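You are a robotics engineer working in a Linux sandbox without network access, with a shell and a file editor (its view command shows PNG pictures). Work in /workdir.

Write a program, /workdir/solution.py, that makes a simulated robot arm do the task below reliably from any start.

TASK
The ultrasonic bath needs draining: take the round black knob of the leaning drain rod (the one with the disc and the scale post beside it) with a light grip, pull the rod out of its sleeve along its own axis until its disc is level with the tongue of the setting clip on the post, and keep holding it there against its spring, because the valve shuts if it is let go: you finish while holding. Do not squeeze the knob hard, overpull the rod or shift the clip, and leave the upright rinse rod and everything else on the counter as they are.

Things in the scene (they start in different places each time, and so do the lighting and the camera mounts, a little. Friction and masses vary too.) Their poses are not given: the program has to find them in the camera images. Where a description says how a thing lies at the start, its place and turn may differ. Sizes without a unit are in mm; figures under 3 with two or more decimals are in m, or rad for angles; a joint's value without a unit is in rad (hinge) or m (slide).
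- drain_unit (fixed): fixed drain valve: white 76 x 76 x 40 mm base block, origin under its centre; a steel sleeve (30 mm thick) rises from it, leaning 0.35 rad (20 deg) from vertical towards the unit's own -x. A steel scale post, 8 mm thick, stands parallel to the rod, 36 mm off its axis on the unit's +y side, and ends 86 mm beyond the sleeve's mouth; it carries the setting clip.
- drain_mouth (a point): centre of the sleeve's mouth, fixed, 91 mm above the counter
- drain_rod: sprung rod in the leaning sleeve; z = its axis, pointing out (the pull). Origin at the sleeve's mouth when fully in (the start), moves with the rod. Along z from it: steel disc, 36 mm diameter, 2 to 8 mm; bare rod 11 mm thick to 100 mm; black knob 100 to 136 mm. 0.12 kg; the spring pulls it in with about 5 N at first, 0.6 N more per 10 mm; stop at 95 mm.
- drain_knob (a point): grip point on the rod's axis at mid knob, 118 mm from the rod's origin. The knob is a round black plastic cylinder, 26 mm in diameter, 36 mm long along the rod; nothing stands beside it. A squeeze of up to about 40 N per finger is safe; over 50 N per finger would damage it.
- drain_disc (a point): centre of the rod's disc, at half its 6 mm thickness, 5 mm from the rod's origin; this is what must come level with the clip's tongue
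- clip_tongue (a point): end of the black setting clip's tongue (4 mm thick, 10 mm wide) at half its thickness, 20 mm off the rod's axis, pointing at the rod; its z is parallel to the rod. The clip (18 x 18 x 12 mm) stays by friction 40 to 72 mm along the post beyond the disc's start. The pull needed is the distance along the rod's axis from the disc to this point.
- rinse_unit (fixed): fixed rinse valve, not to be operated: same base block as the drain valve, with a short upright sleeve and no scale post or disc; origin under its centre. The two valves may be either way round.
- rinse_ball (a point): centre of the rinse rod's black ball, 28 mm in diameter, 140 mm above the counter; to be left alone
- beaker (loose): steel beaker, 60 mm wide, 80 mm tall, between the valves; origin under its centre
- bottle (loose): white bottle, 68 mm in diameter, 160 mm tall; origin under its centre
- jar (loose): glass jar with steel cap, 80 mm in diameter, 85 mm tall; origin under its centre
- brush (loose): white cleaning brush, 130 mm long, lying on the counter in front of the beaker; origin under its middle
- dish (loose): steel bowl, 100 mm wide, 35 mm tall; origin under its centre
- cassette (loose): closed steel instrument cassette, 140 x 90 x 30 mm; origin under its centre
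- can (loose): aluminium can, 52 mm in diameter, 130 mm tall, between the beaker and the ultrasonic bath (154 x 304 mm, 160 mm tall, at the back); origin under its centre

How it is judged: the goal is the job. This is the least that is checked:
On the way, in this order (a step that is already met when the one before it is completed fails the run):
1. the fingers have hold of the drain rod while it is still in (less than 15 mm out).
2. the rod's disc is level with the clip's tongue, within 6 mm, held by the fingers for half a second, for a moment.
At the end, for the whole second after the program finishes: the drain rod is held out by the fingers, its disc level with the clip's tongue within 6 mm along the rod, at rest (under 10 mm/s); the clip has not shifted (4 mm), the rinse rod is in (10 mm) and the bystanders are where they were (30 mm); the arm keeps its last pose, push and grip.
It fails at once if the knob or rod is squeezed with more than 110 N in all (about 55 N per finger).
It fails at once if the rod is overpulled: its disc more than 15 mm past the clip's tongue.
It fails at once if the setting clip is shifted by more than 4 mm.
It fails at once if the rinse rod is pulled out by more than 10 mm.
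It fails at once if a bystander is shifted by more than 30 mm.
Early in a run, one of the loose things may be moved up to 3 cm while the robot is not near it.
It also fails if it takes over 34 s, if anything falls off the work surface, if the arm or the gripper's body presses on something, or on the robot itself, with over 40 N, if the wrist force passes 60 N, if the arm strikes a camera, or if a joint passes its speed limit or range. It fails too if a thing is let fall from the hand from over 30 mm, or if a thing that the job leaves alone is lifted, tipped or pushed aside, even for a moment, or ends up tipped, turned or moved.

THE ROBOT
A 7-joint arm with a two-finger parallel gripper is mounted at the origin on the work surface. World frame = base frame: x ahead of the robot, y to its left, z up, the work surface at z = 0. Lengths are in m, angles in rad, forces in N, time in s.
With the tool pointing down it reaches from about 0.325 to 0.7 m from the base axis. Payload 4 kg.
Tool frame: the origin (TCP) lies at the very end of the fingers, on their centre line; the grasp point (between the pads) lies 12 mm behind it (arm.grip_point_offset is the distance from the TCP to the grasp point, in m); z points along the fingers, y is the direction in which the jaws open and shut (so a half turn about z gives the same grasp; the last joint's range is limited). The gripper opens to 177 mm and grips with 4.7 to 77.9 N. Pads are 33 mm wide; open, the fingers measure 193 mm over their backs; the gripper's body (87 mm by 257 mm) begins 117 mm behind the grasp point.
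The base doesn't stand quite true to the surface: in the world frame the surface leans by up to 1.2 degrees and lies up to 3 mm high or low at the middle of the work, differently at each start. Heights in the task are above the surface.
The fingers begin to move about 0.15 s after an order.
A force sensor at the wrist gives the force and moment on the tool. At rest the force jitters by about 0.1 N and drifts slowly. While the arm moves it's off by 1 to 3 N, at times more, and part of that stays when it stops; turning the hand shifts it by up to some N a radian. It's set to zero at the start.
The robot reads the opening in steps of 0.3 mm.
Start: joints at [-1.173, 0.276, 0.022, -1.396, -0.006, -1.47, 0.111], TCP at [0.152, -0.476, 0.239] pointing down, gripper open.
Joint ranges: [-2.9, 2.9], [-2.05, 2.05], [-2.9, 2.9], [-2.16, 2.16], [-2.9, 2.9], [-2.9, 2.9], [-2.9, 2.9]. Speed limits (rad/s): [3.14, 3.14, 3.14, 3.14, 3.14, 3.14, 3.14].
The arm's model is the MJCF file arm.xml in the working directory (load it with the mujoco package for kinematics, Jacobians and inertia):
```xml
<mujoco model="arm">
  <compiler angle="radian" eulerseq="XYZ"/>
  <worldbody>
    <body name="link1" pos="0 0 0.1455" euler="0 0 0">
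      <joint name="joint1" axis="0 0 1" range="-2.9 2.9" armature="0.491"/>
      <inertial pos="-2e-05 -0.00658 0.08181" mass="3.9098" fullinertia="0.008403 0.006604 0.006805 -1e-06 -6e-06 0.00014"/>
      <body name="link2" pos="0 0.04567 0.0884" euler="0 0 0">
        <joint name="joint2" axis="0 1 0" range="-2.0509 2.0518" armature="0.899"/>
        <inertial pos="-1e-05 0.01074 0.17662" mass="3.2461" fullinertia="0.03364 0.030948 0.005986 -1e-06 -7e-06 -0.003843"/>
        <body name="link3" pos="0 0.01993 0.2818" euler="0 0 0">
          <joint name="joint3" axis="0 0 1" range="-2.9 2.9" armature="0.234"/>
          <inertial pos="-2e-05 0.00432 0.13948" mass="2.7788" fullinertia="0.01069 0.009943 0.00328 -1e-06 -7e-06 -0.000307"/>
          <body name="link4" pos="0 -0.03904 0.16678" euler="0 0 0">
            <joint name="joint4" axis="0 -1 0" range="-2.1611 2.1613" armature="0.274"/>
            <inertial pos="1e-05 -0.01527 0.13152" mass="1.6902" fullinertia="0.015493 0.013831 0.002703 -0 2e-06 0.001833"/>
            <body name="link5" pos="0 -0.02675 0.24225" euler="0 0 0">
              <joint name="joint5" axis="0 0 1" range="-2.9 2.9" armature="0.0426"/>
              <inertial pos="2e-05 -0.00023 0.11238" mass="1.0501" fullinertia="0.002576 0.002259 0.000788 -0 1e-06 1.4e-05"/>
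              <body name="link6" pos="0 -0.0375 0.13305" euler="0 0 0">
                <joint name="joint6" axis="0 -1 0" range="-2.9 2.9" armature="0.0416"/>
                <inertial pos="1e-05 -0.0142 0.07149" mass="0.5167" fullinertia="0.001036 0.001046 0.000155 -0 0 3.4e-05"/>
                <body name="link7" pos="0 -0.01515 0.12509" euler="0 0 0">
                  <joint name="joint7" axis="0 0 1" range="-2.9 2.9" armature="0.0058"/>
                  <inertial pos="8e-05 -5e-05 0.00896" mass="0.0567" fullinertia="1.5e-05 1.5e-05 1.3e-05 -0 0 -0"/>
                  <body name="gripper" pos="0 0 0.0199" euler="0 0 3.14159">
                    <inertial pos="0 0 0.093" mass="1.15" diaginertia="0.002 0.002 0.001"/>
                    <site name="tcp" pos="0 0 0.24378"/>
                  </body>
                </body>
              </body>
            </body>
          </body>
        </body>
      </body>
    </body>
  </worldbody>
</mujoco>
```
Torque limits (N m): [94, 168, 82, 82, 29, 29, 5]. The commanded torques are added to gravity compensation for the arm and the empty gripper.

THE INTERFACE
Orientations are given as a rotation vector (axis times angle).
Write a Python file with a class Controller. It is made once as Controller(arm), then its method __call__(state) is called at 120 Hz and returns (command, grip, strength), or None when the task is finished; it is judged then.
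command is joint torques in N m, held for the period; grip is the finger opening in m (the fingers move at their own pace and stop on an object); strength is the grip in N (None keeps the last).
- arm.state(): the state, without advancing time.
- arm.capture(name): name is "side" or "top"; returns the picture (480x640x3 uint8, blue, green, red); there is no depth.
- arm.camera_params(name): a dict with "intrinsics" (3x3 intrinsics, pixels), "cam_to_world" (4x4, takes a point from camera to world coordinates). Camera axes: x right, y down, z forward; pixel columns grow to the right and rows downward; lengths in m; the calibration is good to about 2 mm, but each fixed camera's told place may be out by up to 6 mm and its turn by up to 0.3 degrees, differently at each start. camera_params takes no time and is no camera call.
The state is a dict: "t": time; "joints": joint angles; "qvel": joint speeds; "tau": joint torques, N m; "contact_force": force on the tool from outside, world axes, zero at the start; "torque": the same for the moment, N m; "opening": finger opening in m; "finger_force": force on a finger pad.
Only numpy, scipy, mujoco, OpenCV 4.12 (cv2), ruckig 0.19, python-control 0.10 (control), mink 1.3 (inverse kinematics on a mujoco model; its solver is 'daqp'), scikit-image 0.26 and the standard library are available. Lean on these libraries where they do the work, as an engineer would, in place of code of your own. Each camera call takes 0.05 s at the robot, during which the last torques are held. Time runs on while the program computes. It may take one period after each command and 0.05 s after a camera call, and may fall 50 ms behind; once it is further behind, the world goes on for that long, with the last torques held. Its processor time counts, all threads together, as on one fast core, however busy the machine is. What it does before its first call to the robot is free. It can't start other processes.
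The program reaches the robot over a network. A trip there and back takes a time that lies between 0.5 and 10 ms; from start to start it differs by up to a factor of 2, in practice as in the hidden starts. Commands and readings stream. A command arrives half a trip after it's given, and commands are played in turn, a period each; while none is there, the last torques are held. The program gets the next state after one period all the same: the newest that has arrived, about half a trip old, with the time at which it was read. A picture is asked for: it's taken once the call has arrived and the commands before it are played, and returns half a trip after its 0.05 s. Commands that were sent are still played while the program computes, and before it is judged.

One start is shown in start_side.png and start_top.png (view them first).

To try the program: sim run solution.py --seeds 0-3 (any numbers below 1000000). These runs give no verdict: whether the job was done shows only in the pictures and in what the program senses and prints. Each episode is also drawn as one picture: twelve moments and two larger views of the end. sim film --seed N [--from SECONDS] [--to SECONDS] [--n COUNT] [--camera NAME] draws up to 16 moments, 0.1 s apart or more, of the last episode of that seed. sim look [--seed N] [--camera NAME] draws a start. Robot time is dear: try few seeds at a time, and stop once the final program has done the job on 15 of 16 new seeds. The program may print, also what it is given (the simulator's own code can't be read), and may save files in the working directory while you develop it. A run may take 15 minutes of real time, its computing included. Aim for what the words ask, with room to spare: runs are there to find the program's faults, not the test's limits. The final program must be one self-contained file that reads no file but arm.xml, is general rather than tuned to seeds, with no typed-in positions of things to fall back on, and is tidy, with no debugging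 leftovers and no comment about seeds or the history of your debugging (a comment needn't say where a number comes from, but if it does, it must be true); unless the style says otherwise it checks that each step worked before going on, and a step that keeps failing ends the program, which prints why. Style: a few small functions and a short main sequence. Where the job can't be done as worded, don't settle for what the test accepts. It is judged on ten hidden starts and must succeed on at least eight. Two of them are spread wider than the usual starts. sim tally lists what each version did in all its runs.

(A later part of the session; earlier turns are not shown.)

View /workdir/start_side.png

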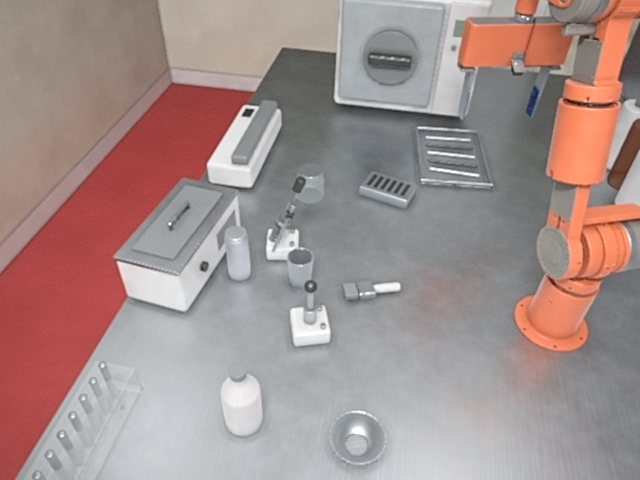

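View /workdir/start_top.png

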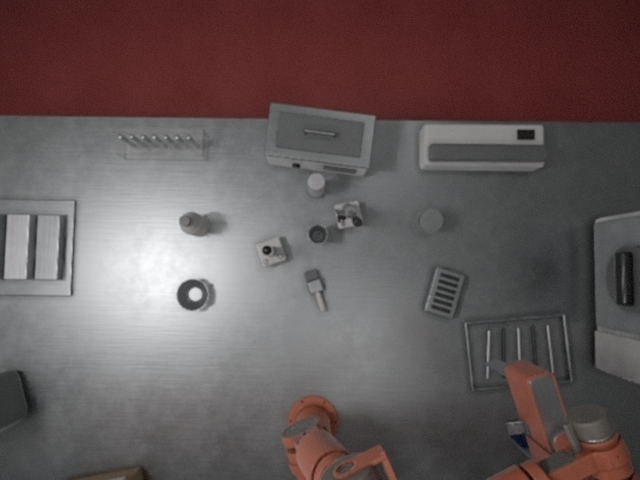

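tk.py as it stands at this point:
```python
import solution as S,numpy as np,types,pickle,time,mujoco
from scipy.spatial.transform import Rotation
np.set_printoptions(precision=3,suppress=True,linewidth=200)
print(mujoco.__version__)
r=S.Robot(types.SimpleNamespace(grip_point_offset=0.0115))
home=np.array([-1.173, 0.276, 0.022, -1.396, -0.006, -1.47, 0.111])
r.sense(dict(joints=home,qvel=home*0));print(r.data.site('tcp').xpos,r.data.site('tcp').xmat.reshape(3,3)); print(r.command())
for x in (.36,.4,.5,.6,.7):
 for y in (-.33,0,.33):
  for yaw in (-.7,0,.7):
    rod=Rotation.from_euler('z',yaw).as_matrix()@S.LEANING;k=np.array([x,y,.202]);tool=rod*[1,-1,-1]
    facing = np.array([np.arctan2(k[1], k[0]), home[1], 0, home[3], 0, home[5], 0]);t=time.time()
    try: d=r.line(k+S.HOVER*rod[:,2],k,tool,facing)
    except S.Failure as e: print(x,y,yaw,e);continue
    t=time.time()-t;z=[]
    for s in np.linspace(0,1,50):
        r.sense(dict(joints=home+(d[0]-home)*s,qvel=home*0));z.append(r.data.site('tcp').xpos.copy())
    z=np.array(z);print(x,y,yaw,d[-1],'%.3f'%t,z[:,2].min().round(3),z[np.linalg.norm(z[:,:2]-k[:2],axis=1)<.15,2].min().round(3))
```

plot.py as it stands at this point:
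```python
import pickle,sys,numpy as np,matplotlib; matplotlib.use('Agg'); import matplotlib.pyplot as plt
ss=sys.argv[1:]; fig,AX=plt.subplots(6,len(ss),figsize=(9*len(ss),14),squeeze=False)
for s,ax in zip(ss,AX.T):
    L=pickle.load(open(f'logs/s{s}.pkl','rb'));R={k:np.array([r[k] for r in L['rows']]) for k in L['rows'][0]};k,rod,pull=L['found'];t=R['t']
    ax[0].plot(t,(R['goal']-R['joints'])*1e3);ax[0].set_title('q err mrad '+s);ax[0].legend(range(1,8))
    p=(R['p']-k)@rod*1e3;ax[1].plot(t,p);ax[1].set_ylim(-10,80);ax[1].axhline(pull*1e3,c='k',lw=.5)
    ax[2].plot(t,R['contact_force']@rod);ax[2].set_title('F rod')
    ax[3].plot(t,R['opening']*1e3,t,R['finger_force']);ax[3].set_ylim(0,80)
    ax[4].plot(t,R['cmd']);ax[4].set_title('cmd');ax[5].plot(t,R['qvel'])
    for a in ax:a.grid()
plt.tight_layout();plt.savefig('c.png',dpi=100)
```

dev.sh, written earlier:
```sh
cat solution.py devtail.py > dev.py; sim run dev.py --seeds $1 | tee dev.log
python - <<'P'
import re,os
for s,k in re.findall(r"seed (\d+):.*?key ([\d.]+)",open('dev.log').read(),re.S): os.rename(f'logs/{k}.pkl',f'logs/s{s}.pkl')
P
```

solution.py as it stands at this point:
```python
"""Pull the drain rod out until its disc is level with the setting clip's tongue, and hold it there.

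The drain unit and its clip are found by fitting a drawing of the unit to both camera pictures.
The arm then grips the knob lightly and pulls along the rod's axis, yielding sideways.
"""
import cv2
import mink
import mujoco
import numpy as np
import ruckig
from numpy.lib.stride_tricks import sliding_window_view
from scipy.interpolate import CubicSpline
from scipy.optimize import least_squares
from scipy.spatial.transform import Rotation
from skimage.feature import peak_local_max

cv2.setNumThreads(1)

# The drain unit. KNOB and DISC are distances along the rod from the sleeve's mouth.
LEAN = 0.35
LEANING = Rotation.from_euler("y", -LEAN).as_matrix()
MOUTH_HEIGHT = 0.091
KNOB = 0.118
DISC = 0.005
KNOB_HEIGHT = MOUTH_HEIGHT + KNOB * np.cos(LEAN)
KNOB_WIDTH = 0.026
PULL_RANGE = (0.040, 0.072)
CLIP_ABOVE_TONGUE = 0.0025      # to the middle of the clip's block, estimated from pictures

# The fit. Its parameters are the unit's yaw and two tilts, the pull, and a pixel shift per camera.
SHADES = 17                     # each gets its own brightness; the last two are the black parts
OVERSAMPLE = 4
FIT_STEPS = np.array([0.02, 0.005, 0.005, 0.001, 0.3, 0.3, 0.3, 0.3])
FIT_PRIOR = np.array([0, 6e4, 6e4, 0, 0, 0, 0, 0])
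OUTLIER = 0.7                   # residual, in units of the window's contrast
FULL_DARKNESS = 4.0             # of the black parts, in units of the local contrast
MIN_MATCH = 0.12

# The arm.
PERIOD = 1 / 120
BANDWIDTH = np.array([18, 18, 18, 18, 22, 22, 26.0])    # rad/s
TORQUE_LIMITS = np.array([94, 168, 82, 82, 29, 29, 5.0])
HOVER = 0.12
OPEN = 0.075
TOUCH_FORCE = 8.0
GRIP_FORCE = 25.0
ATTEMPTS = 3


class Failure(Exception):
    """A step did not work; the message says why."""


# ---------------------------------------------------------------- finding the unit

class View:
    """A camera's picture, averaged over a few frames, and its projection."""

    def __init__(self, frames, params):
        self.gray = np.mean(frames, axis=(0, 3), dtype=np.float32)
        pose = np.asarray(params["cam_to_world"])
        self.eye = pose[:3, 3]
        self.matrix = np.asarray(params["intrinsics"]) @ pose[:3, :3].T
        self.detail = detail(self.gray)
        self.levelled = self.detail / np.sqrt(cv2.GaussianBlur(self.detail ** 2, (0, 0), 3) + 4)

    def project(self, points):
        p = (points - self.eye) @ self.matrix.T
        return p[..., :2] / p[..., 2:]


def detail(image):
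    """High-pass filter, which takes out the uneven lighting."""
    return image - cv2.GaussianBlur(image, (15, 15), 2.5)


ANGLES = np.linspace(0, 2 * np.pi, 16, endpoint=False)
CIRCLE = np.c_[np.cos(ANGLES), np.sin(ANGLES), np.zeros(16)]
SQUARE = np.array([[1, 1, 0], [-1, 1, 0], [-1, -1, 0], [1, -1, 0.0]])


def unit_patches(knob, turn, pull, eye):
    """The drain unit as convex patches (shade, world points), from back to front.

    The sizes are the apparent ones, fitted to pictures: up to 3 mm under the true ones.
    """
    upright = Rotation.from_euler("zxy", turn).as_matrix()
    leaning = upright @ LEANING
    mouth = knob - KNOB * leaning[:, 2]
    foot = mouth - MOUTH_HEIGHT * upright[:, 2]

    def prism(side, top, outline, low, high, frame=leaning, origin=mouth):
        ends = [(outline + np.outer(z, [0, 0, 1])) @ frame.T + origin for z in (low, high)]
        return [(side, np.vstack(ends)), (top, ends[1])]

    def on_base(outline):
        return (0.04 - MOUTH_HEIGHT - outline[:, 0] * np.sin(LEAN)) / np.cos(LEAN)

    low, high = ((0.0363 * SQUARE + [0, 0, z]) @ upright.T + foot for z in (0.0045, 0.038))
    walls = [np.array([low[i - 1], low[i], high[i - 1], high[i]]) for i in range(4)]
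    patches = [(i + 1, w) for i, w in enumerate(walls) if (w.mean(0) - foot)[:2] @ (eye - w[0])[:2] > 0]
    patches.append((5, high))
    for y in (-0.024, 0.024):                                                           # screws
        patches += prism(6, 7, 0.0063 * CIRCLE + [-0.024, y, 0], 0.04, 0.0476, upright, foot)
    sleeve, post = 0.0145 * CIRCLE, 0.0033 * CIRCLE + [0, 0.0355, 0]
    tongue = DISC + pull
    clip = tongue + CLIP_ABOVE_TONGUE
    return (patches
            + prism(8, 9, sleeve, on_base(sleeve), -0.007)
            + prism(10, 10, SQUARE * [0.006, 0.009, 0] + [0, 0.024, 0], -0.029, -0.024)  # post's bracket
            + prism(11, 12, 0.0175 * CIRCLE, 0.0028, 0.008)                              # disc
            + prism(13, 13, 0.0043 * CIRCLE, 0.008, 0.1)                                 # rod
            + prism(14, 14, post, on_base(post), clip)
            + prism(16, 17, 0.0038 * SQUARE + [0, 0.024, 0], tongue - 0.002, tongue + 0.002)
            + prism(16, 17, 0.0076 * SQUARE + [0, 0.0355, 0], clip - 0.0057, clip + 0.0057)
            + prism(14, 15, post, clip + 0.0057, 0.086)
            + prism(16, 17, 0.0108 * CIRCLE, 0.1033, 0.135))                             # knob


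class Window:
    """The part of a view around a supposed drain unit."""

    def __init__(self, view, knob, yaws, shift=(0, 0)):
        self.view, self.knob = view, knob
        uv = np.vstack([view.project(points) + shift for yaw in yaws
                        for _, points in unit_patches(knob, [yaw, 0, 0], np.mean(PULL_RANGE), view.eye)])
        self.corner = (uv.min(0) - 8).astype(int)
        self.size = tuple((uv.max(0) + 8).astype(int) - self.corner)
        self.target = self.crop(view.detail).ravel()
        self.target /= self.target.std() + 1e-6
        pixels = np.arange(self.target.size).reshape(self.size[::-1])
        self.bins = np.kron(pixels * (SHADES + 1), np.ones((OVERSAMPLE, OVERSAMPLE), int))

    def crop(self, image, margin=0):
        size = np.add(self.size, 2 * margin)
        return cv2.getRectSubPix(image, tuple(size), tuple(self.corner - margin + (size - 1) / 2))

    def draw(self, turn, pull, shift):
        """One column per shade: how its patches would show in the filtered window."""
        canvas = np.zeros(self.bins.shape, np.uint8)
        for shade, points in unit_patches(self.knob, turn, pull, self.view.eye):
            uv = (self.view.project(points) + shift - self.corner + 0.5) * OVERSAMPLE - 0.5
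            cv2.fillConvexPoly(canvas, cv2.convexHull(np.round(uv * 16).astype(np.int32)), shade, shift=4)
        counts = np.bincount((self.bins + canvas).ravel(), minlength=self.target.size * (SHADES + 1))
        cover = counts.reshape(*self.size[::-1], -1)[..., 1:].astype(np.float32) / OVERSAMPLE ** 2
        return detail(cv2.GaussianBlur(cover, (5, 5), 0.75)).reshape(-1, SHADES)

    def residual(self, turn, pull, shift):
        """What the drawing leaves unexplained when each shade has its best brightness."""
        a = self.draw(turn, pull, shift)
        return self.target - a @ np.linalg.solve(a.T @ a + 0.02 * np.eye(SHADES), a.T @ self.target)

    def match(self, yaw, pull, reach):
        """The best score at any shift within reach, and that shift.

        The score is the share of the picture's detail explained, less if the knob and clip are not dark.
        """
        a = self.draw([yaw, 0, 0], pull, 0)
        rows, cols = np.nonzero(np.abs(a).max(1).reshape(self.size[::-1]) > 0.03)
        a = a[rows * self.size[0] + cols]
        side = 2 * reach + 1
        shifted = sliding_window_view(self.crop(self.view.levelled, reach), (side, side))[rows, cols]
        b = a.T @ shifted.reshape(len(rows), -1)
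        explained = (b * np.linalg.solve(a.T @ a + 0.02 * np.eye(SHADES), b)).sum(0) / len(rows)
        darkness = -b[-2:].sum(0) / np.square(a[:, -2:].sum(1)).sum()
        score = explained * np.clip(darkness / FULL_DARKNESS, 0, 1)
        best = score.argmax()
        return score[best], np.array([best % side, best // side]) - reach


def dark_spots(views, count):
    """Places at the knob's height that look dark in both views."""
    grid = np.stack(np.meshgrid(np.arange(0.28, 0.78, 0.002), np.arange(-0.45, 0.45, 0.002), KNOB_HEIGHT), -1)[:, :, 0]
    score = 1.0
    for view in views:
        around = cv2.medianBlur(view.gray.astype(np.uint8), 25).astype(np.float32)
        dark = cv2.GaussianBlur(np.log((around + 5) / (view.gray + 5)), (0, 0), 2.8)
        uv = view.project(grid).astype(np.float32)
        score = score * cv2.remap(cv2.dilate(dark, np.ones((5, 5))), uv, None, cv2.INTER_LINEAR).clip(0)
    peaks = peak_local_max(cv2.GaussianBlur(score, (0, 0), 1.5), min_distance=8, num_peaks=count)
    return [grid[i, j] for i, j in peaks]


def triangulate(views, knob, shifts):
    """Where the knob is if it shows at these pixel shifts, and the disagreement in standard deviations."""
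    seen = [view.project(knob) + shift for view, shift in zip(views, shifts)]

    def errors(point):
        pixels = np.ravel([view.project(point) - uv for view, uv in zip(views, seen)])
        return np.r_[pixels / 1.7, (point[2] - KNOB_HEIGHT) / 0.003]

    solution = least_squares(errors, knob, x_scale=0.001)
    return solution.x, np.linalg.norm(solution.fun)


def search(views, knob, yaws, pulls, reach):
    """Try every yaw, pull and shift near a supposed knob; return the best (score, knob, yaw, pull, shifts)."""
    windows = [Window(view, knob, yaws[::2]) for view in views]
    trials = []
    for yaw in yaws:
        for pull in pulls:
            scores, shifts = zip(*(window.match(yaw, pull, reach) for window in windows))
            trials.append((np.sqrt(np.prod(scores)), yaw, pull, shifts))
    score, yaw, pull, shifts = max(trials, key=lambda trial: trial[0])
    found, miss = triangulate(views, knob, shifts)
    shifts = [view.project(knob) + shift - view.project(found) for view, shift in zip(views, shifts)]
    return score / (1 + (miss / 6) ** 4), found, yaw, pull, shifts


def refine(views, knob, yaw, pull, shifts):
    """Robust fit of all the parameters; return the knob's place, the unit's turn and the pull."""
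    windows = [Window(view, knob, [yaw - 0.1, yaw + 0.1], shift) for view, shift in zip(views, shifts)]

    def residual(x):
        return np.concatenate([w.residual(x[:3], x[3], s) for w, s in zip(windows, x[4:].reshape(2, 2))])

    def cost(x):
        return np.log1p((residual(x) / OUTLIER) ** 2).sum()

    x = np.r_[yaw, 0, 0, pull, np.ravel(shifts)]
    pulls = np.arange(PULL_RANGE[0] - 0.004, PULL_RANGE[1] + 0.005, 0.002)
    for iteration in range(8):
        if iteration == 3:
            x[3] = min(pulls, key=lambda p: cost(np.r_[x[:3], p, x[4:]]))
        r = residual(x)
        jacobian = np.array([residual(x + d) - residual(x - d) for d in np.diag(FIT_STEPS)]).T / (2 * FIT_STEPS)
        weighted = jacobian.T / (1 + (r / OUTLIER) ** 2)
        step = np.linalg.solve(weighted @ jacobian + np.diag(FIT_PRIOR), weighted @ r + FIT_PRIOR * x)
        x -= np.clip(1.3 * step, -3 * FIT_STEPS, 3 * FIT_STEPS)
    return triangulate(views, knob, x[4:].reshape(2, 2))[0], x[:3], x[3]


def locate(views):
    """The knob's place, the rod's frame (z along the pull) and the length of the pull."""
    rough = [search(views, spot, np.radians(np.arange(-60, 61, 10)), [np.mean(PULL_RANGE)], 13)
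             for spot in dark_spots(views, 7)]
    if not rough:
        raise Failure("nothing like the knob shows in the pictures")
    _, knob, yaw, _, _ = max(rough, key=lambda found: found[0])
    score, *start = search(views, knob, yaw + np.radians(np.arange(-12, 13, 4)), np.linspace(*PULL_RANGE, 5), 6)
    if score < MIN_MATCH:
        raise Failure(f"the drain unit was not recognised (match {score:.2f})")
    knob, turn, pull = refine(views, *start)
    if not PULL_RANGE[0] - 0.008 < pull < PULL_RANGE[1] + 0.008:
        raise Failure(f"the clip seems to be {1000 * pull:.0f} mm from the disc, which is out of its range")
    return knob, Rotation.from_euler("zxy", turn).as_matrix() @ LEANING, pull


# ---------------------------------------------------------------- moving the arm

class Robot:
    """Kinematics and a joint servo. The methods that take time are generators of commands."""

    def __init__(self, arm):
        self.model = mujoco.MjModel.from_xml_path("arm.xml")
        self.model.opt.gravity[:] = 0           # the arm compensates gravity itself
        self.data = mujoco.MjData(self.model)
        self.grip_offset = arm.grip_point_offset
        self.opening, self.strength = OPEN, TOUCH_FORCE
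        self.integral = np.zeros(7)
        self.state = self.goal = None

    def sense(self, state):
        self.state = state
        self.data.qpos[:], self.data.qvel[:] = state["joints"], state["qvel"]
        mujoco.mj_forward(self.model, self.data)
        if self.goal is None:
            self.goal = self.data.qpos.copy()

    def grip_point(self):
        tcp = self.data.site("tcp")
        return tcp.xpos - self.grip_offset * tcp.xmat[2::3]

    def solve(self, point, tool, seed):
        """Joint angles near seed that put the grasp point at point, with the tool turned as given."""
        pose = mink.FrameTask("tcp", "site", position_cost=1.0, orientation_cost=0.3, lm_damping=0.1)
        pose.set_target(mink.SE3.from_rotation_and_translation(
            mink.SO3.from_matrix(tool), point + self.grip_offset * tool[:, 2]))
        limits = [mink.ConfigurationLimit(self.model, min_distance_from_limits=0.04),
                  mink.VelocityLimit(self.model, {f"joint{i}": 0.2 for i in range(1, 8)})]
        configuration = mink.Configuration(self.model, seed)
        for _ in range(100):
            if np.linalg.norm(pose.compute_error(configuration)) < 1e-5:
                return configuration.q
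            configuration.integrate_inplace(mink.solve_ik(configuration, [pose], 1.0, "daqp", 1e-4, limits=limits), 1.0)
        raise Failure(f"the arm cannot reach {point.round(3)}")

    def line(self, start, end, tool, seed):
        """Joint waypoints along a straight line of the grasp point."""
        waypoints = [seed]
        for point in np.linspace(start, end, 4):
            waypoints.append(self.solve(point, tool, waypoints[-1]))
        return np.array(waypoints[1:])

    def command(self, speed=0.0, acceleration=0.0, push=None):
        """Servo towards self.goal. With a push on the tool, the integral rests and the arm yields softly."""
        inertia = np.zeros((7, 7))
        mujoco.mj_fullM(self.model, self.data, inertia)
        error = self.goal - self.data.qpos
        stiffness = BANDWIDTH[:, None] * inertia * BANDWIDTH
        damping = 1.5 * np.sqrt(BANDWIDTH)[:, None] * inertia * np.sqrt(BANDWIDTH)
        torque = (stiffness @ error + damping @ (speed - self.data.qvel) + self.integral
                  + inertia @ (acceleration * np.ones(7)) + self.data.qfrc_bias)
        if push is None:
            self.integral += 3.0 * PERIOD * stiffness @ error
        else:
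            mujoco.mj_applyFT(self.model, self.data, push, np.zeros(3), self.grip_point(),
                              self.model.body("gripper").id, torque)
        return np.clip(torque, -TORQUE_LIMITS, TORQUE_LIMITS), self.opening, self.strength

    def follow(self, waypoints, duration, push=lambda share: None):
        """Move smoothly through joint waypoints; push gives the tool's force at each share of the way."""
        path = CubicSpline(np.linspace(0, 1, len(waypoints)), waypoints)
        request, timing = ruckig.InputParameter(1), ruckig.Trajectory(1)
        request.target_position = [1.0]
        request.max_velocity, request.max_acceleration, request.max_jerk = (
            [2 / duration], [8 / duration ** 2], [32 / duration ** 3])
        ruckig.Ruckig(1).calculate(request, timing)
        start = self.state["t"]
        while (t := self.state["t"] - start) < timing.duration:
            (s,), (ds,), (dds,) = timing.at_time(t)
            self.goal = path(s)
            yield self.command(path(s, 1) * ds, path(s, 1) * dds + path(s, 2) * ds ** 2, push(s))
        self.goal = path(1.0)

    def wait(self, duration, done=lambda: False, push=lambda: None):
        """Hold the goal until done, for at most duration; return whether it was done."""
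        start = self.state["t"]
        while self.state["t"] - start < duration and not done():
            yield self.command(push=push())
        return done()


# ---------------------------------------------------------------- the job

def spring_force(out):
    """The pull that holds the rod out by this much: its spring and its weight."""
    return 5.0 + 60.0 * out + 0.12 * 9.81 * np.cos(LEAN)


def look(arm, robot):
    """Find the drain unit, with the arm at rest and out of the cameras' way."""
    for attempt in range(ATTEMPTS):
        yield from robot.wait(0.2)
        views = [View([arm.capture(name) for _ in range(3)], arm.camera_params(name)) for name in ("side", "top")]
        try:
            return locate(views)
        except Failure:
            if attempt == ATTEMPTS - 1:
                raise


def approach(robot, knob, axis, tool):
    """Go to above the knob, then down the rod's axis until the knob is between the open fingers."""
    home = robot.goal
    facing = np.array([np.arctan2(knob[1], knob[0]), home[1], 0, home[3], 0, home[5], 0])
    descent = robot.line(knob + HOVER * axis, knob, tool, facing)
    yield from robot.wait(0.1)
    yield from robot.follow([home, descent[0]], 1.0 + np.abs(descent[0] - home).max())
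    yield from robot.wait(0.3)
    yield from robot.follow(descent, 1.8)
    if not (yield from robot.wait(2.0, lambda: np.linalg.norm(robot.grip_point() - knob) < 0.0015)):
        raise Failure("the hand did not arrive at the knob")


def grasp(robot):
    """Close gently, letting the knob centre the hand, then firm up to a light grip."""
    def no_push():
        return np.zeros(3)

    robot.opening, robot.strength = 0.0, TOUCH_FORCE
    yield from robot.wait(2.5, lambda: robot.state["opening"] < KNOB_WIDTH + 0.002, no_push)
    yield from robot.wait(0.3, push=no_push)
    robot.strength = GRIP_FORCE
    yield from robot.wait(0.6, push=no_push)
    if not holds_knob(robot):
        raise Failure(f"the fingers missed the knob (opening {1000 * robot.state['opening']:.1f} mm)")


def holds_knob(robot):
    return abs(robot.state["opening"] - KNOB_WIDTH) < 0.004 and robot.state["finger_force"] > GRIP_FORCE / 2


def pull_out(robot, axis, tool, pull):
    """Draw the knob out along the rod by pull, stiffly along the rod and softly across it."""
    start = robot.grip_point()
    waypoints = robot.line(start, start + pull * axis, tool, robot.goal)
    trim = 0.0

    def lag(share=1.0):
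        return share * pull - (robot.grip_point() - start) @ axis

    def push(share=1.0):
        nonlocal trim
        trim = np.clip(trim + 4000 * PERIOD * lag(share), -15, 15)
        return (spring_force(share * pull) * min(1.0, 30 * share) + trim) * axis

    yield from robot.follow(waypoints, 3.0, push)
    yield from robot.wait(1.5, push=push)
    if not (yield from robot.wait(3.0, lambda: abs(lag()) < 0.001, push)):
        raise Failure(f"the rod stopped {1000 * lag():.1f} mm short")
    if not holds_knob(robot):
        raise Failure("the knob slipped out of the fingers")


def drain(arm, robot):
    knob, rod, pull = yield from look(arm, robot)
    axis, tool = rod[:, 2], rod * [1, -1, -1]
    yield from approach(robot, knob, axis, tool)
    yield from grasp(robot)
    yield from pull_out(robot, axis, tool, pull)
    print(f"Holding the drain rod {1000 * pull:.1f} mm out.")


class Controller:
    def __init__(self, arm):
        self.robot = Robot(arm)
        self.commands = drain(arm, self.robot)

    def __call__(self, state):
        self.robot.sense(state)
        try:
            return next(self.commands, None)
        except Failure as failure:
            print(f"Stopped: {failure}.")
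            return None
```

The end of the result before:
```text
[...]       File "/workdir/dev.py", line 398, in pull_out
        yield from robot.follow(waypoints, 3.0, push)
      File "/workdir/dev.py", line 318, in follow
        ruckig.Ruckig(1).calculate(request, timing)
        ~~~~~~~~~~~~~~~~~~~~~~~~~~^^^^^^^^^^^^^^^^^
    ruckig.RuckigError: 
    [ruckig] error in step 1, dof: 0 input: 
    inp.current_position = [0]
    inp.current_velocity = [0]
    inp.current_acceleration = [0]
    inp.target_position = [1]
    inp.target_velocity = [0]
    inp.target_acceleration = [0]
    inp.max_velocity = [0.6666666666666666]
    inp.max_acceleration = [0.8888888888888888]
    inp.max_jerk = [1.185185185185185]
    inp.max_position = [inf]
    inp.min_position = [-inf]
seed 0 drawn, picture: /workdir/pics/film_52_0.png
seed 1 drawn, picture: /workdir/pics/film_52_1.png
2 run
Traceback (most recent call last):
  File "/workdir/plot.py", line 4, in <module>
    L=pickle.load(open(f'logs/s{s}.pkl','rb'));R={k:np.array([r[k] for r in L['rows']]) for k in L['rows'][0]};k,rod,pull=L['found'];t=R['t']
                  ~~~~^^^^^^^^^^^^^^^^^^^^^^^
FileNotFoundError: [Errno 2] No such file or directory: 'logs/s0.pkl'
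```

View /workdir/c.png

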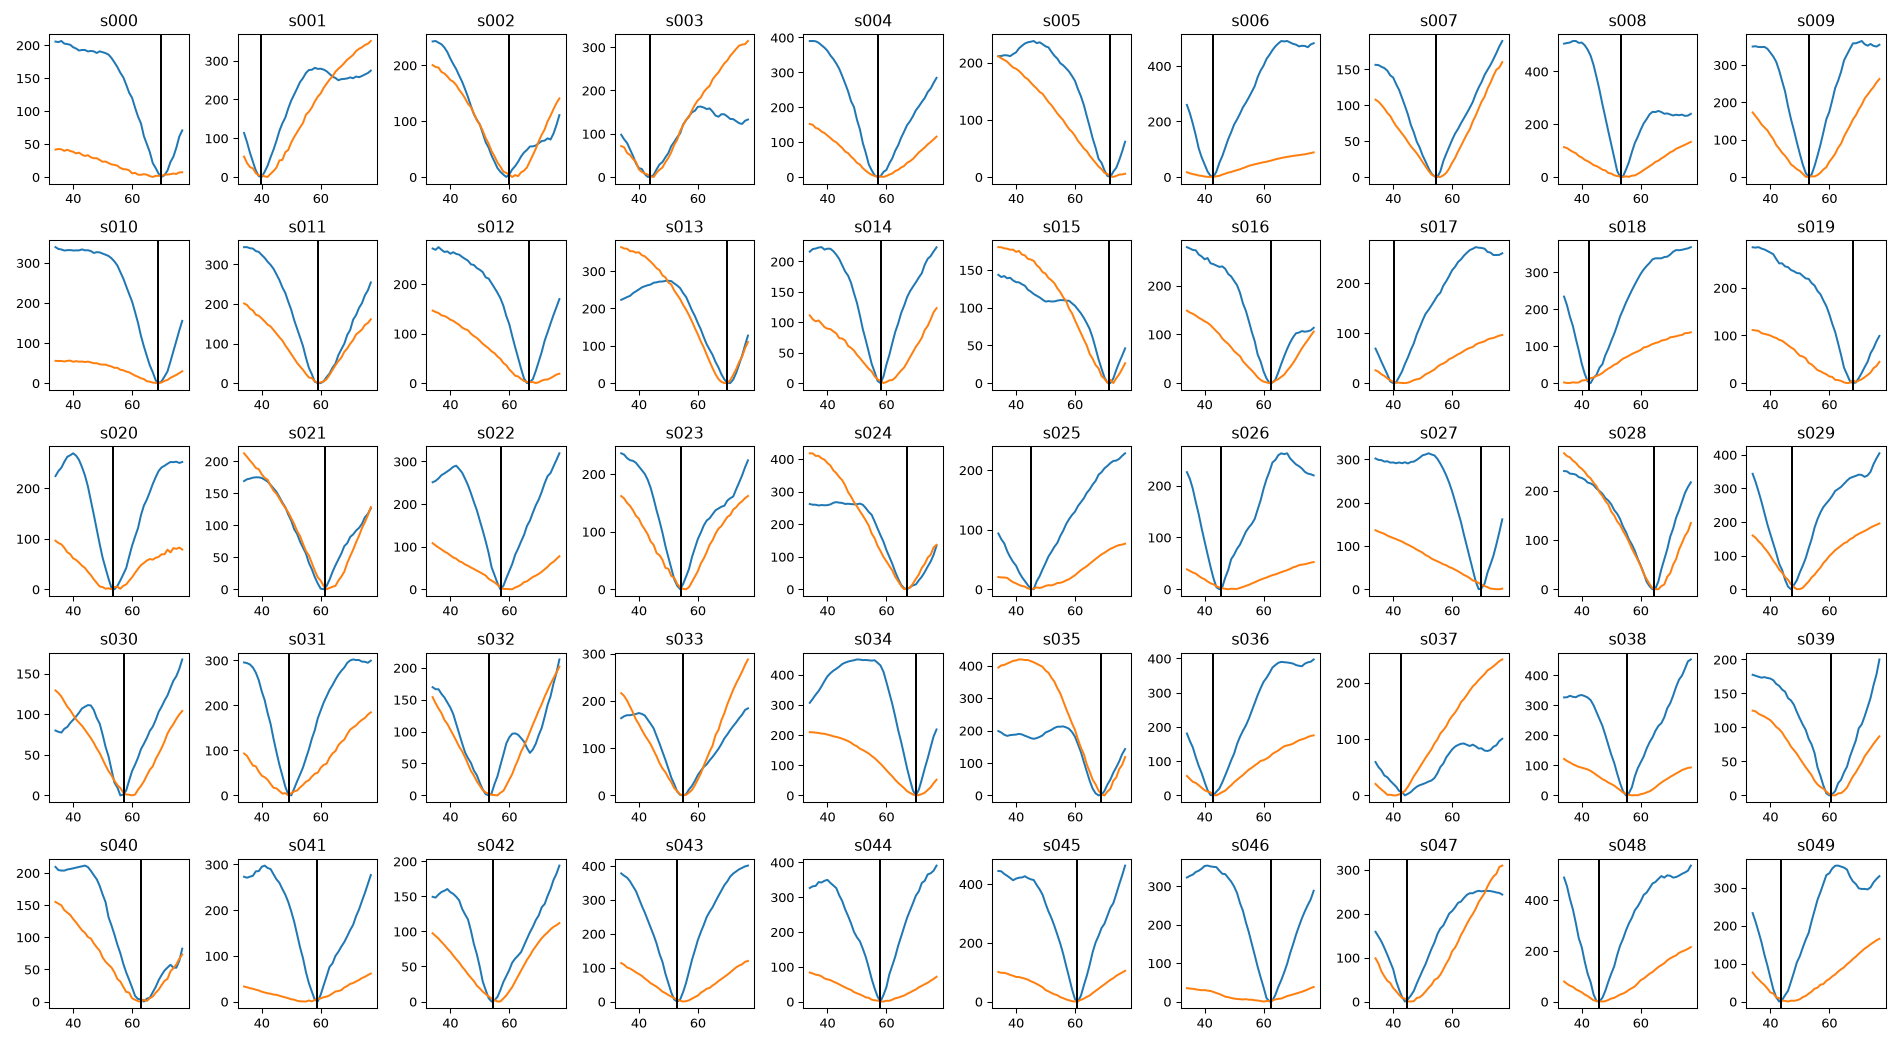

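```bash
cd /workdir; python - <<'E'
s=open('solution.py').read()
a=s.index("        request, timing = ruckig");b=s.index("        self.goal = path(1.0)")
s=s[:a]+'''        rate, start = self.profile.duration / duration, self.state["t"]
        while (t := self.state["t"] - start) < duration:
            (s,), (ds,), (dds,) = self.profile.at_time(t * rate)
            self.goal = path(s)
            acceleration = (path(s, 1) * dds + path(s, 2) * ds ** 2) * rate ** 2
            yield self.command(path(s, 1) * ds * rate, acceleration, push(s))
'''+s[b:]
s=s.replace('''class Robot:''','''def smooth_profile():
    """A jerk-limited run from 0 to 1, which each move stretches to its own duration."""
    request, profile = ruckig.InputParameter(1), ruckig.Trajectory(1)
    request.target_position = [1.0]
    request.max_velocity, request.max_acceleration, request.max_jerk = [1.7], [7.0], [45.0]
    ruckig.Ruckig(1).calculate(request, profile)
    return profile


class Robot:''').replace("        self.integral = np.zeros(7)\n","        self.profile = smooth_profile()\n        self.integral = np.zeros(7)\n")
open('solution.py','w').write(s)
E
python tk.py | grep -A1 -B1 cannot; bash dev.sh 0-1; python plot.py 0 1
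```

View /workdir/c.png

```text
0.36 0 -0.7 [ 0.634 -0.184 -0.12  -2.121 -0.392 -1.109  1.375] 0.009 0.238 0.291
0.36 0 0 the arm cannot reach [0.36  0.    0.202]
0.36 0 0.7 [ 0.454 -0.172 -0.459 -2.001  0.174 -1.033 -0.779] 0.008 0.238 0.304
--
0.7 -0.33 0 [-0.644  0.627  0.392 -1.035 -0.114 -1.185 -0.333] 0.007 0.238 0.288
0.7 -0.33 0.7 the arm cannot reach [ 0.669 -0.357  0.315]
0.7 0 -0.7 [ 0.518  0.729 -0.619 -1.086  0.166 -1.17   0.736] 0.008 0.238 0.283
--
0.7 0 0.7 [-0.376  0.489  0.527 -1.269 -0.037 -1.154 -0.626] 0.008 0.238 0.289
0.7 0.33 -0.7 the arm cannot reach [0.669 0.357 0.315]
0.7 0.33 0 [ 0.691  0.726 -0.197 -0.939 -0.058 -1.189  0.576] 0.009 0.238 0.296
seed 0: ran (17.35 s, 1.62 s of it while the program computed)
  peaks (forces smoothed over 0.04 s; joint_speed as a share of its limit): {'wrist_N': 14.32, 'joint_speed': 0.36}
  printed:
    Stopped: the rod stopped 9.2 mm short.
    key 0.450983
seed 1: ran (16.16 s, 1.45 s of it while the program computed)
  peaks (forces smoothed over 0.04 s; joint_speed as a share of its limit): {'wrist_N': 18.28, 'joint_speed': 0.28}
  printed:
    Stopped: the rod stopped 8.5 mm short.
    key 0.453622
seed 0 drawn, picture: /workdir/pics/film_54_0.png
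seed 1 drawn, picture: /workdir/pics/film_54_1.png
2 run
```

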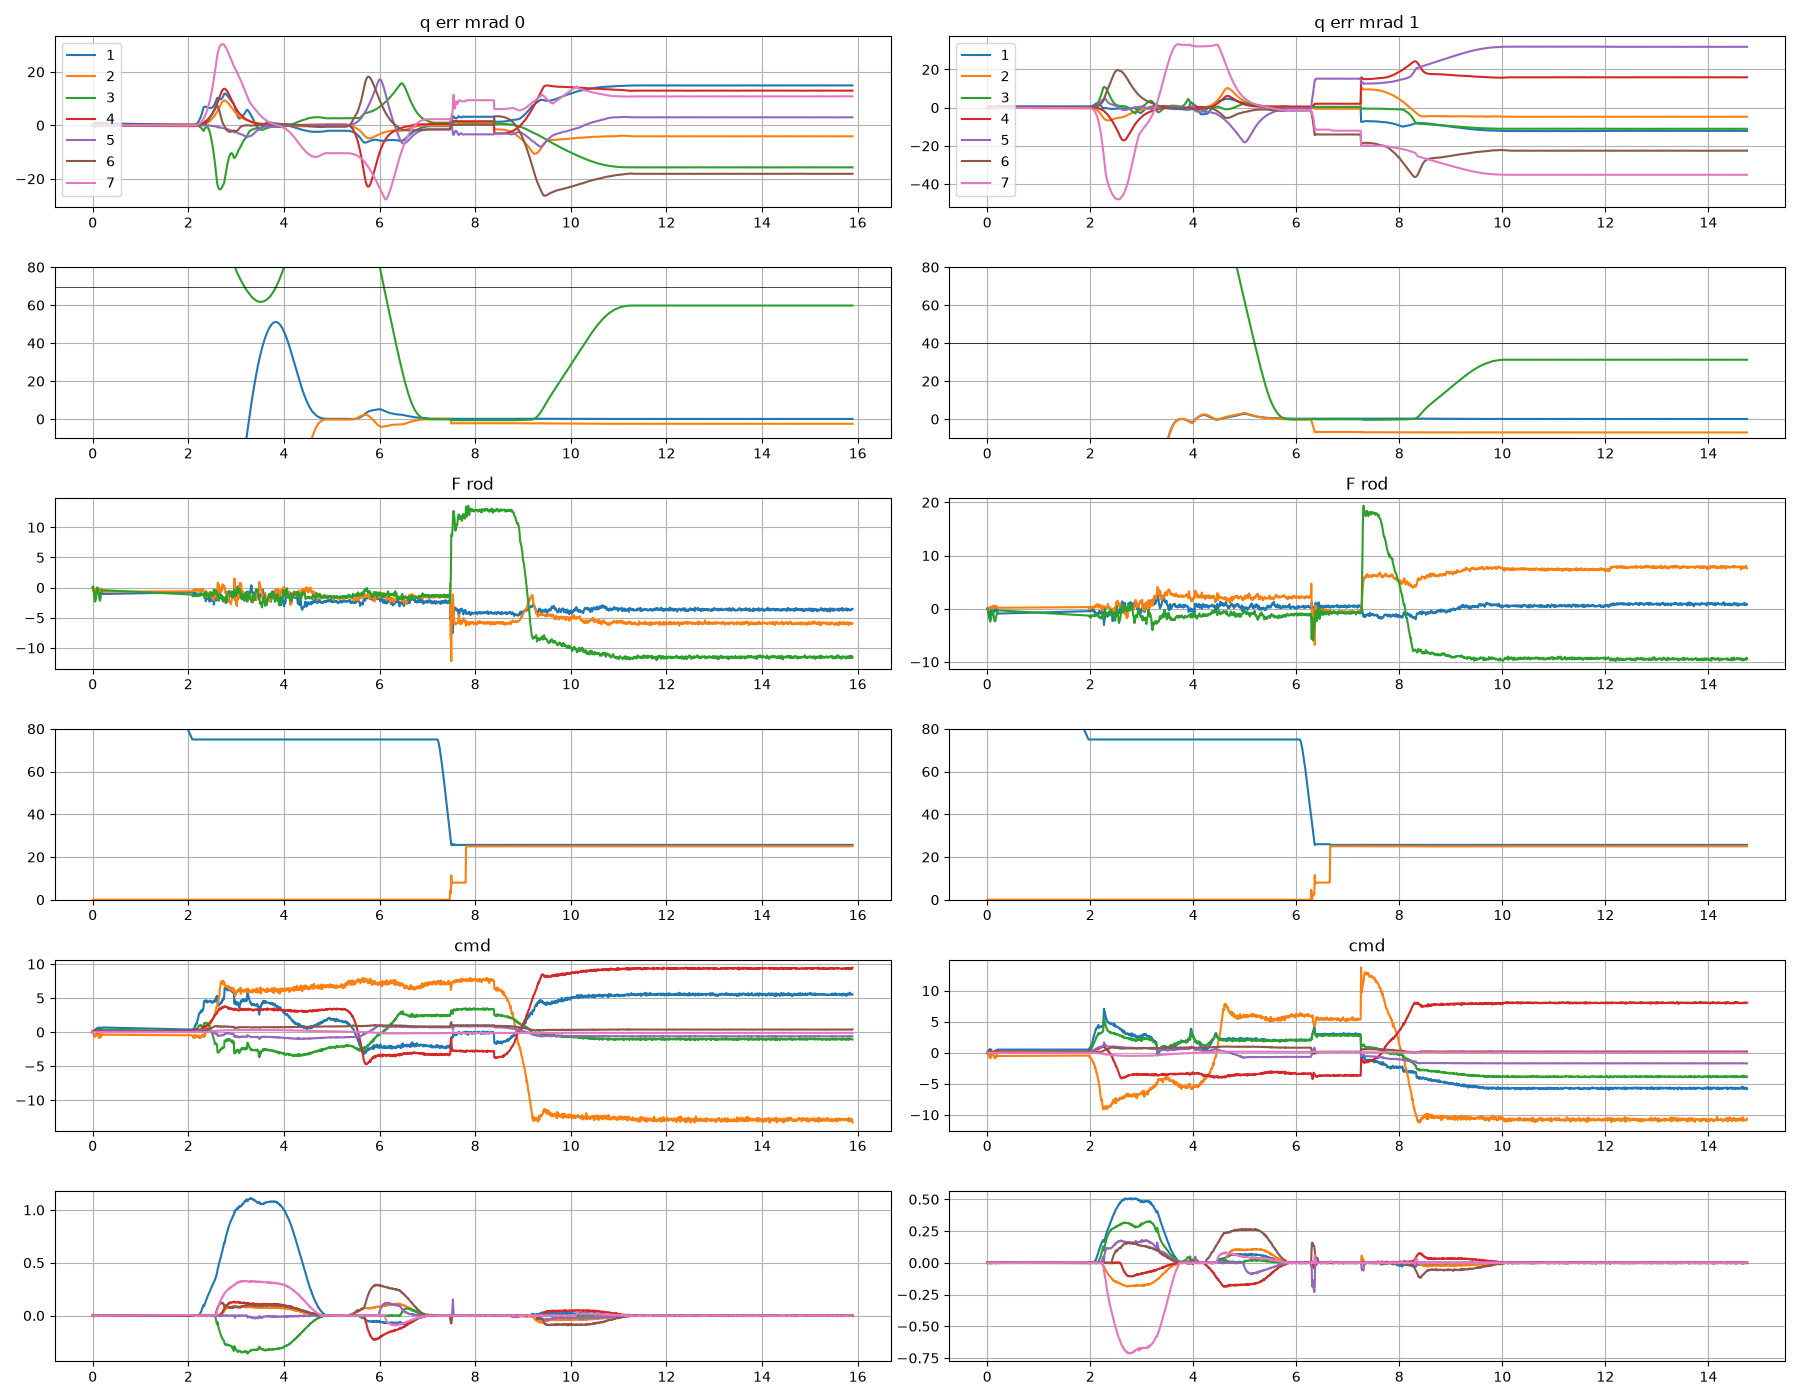

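```bash
cd /workdir; cat > fr.py <<'E'
import pickle,numpy as np,mujoco,sys
from scipy.signal import savgol_filter
np.set_printoptions(precision=2,suppress=True)
m=mujoco.MjModel.from_xml_path('arm.xml');m.opt.gravity[:]=0;d=mujoco.MjData(m)
for s in sys.argv[1:]:
    L=pickle.load(open(f'logs/s{s}.pkl','rb'));rows=[r for r in L['rows'] if r['t']>1.5 and r['opening']>.06];R={k:np.array([r[k] for r in rows]) for k in rows[0]}
    a=savgol_filter(R['qvel'],15,2,deriv=1,delta=1/120,axis=0);T=[]
    for q,v,aa in zip(R['joints'],R['qvel'],a):
        d.qpos[:],d.qvel[:],d.qacc[:]=q,v,aa;mujoco.mj_inverse(m,d);T.append(d.qfrc_inverse.copy())
    F=R['cmd']-T
    print(s,'drift',np.abs(rows[0]['joints']-L['rows'][0]['joints']).max()*1e3,'mrad')
    for j in range(7):
        v=R['qvel'][:,j];print(j+1,[ (np.median(F[k,j]).round(2).item(),np.median(v[k]).round(2).item()) if k.any() else None for k in (v>.02,v<-.02)])
E
python fr.py 0 1
```

View /workdir/pics/film_54_0.png

```text
0 drift 0.34994780226726974 mrad
1 [(3.55, 0.86), (-2.19, -0.06)]
2 [(6.93, 0.07), None]
3 [(2.51, 0.05), (-2.64, -0.29)]
4 [(3.42, 0.11), (-3.48, -0.14)]
5 [(0.81, 0.1), (-0.72, -0.02)]
6 [(0.85, 0.09), None]
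7 [(0.29, 0.29), (-0.18, -0.07)]
1 drift 0.6223038347703547 mrad
1 [(2.31, 0.1), None]
2 [(5.96, 0.1), (-6.34, -0.16)]
3 [(2.26, 0.25), None]
4 [None, (-3.47, -0.1)]
5 [(0.75, 0.15), (-0.68, -0.06)]
6 [(0.88, 0.14), None]
7 [(0.17, 0.04), (-0.43, -0.58)]
```

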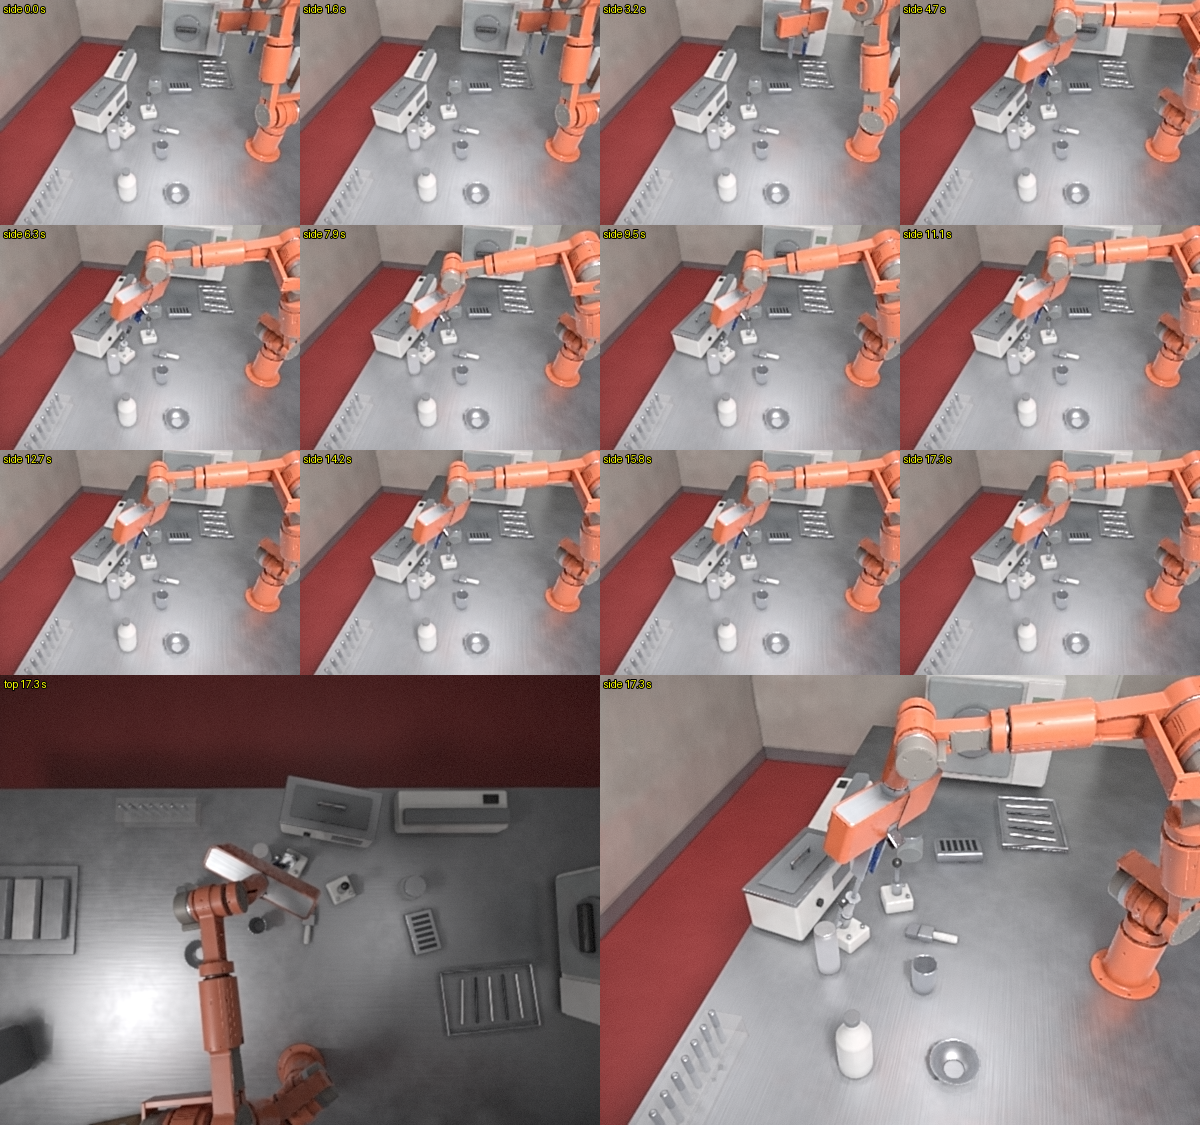

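```bash
cd /workdir; python - <<'E'
s=open('solution.py').read()
s=s.replace("HOVER = 0.12","FRICTION = np.array([2.1, 5.5, 2.2, 3.2, 0.65, 0.75, 0.15])     # N m, a little under what was measured\nHOVER = 0.12")
s=s.replace("+ inertia @ (acceleration * np.ones(7)) + self.data.qfrc_bias)","+ inertia @ acceleration + self.data.qfrc_bias + FRICTION * np.tanh(speed / 0.004))")
s=s.replace("speed=0.0, acceleration=0.0, push","speed=STILL, acceleration=STILL, push").replace("PERIOD = 1 / 120\n","PERIOD = 1 / 120\nSTILL = np.zeros(7)\n")
s=s.replace('''        if self.goal is None:
            self.goal = self.data.qpos.copy()
''','''        if self.goal is None:
            self.relax()

    def relax(self):
        """Take the present pose as the goal and drop the torque built up against friction."""
        self.goal, self.integral = self.data.qpos.copy(), np.zeros(7)
''').replace("        self.integral = np.zeros(7)\n        self.state = self.goal = None","        self.state = self.goal = self.integral = None")
s=s.replace('''{f"joint{i}": 0.2 for i in range(1, 8)})]''','''{f"joint{i}": 0.0 if i == 3 else 0.2 for i in range(1, 8)})]''')
s=s.replace("with the tool turned as given.","with the tool turned as given (joint 3 stays).")
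s=s.replace("    robot.opening, robot.strength = 0.0, TOUCH_FORCE\n","    robot.relax()\n    robot.opening, robot.strength = 0.0, TOUCH_FORCE\n")
s=s.replace("    robot.strength = GRIP_FORCE\n","    robot.relax()\n    robot.strength = GRIP_FORCE\n")
s=s.replace('''    waypoints = robot.line(start, start + pull * axis, tool, robot.goal)''','''    robot.relax()
    waypoints = robot.line(start, start + pull * axis, robot.tool(), robot.goal)''').replace("def pull_out(robot, axis, tool, pull)","def pull_out(robot, axis, pull)").replace("pull_out(robot, axis, tool, pull)","pull_out(robot, axis, pull)")
s=s.replace('''    def grip_point(self):
        tcp = self.data.site("tcp")
        return tcp.xpos - self.grip_offset * tcp.xmat[2::3]
''','''    def tool(self):
        return self.data.site("tcp").xmat.reshape(3, 3).copy()

    def grip_point(self):
        return self.data.site("tcp").xpos - self.grip_offset * self.tool()[:, 2]
''')
s=s.replace("trim + 4000 * PERIOD * lag(share), -15, 15","trim + 8000 * PERIOD * lag(share), -25, 25")
s=s.replace("robot.wait(1.5, push=push)","robot.wait(1.0, push=push)")
open('solution.py','w').write(s)
E
python tk.py | grep cannot; bash dev.sh 1-2; python plot.py 1 2
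```

View /workdir/c.png

```text
0.36 0 -0.7 the arm cannot reach [0.36  0.    0.202]
0.36 0 0 the arm cannot reach [0.36  0.    0.202]
0.7 -0.33 0.7 the arm cannot reach [ 0.669 -0.357  0.315]
0.7 0.33 -0.7 the arm cannot reach [0.669 0.357 0.315]
seed 1: ran (12.72 s, 1.45 s of it while the program computed)
  peaks (forces smoothed over 0.04 s; joint_speed as a share of its limit): {'wrist_N': 10.31, 'joint_speed': 0.28}
  printed:
    Holding the drain rod 39.8 mm out.
    key 0.453622
seed 2: ran (13.89 s, 1.5 s of it while the program computed)
  peaks (forces smoothed over 0.04 s; joint_speed as a share of its limit): {'wrist_N': 11.54, 'joint_speed': 0.37}
  printed:
    Holding the drain rod 59.5 mm out.
    key 0.438834
seed 1 drawn, picture: /workdir/pics/film_56_1.png
seed 2 drawn, picture: /workdir/pics/film_56_2.png
2 run
```

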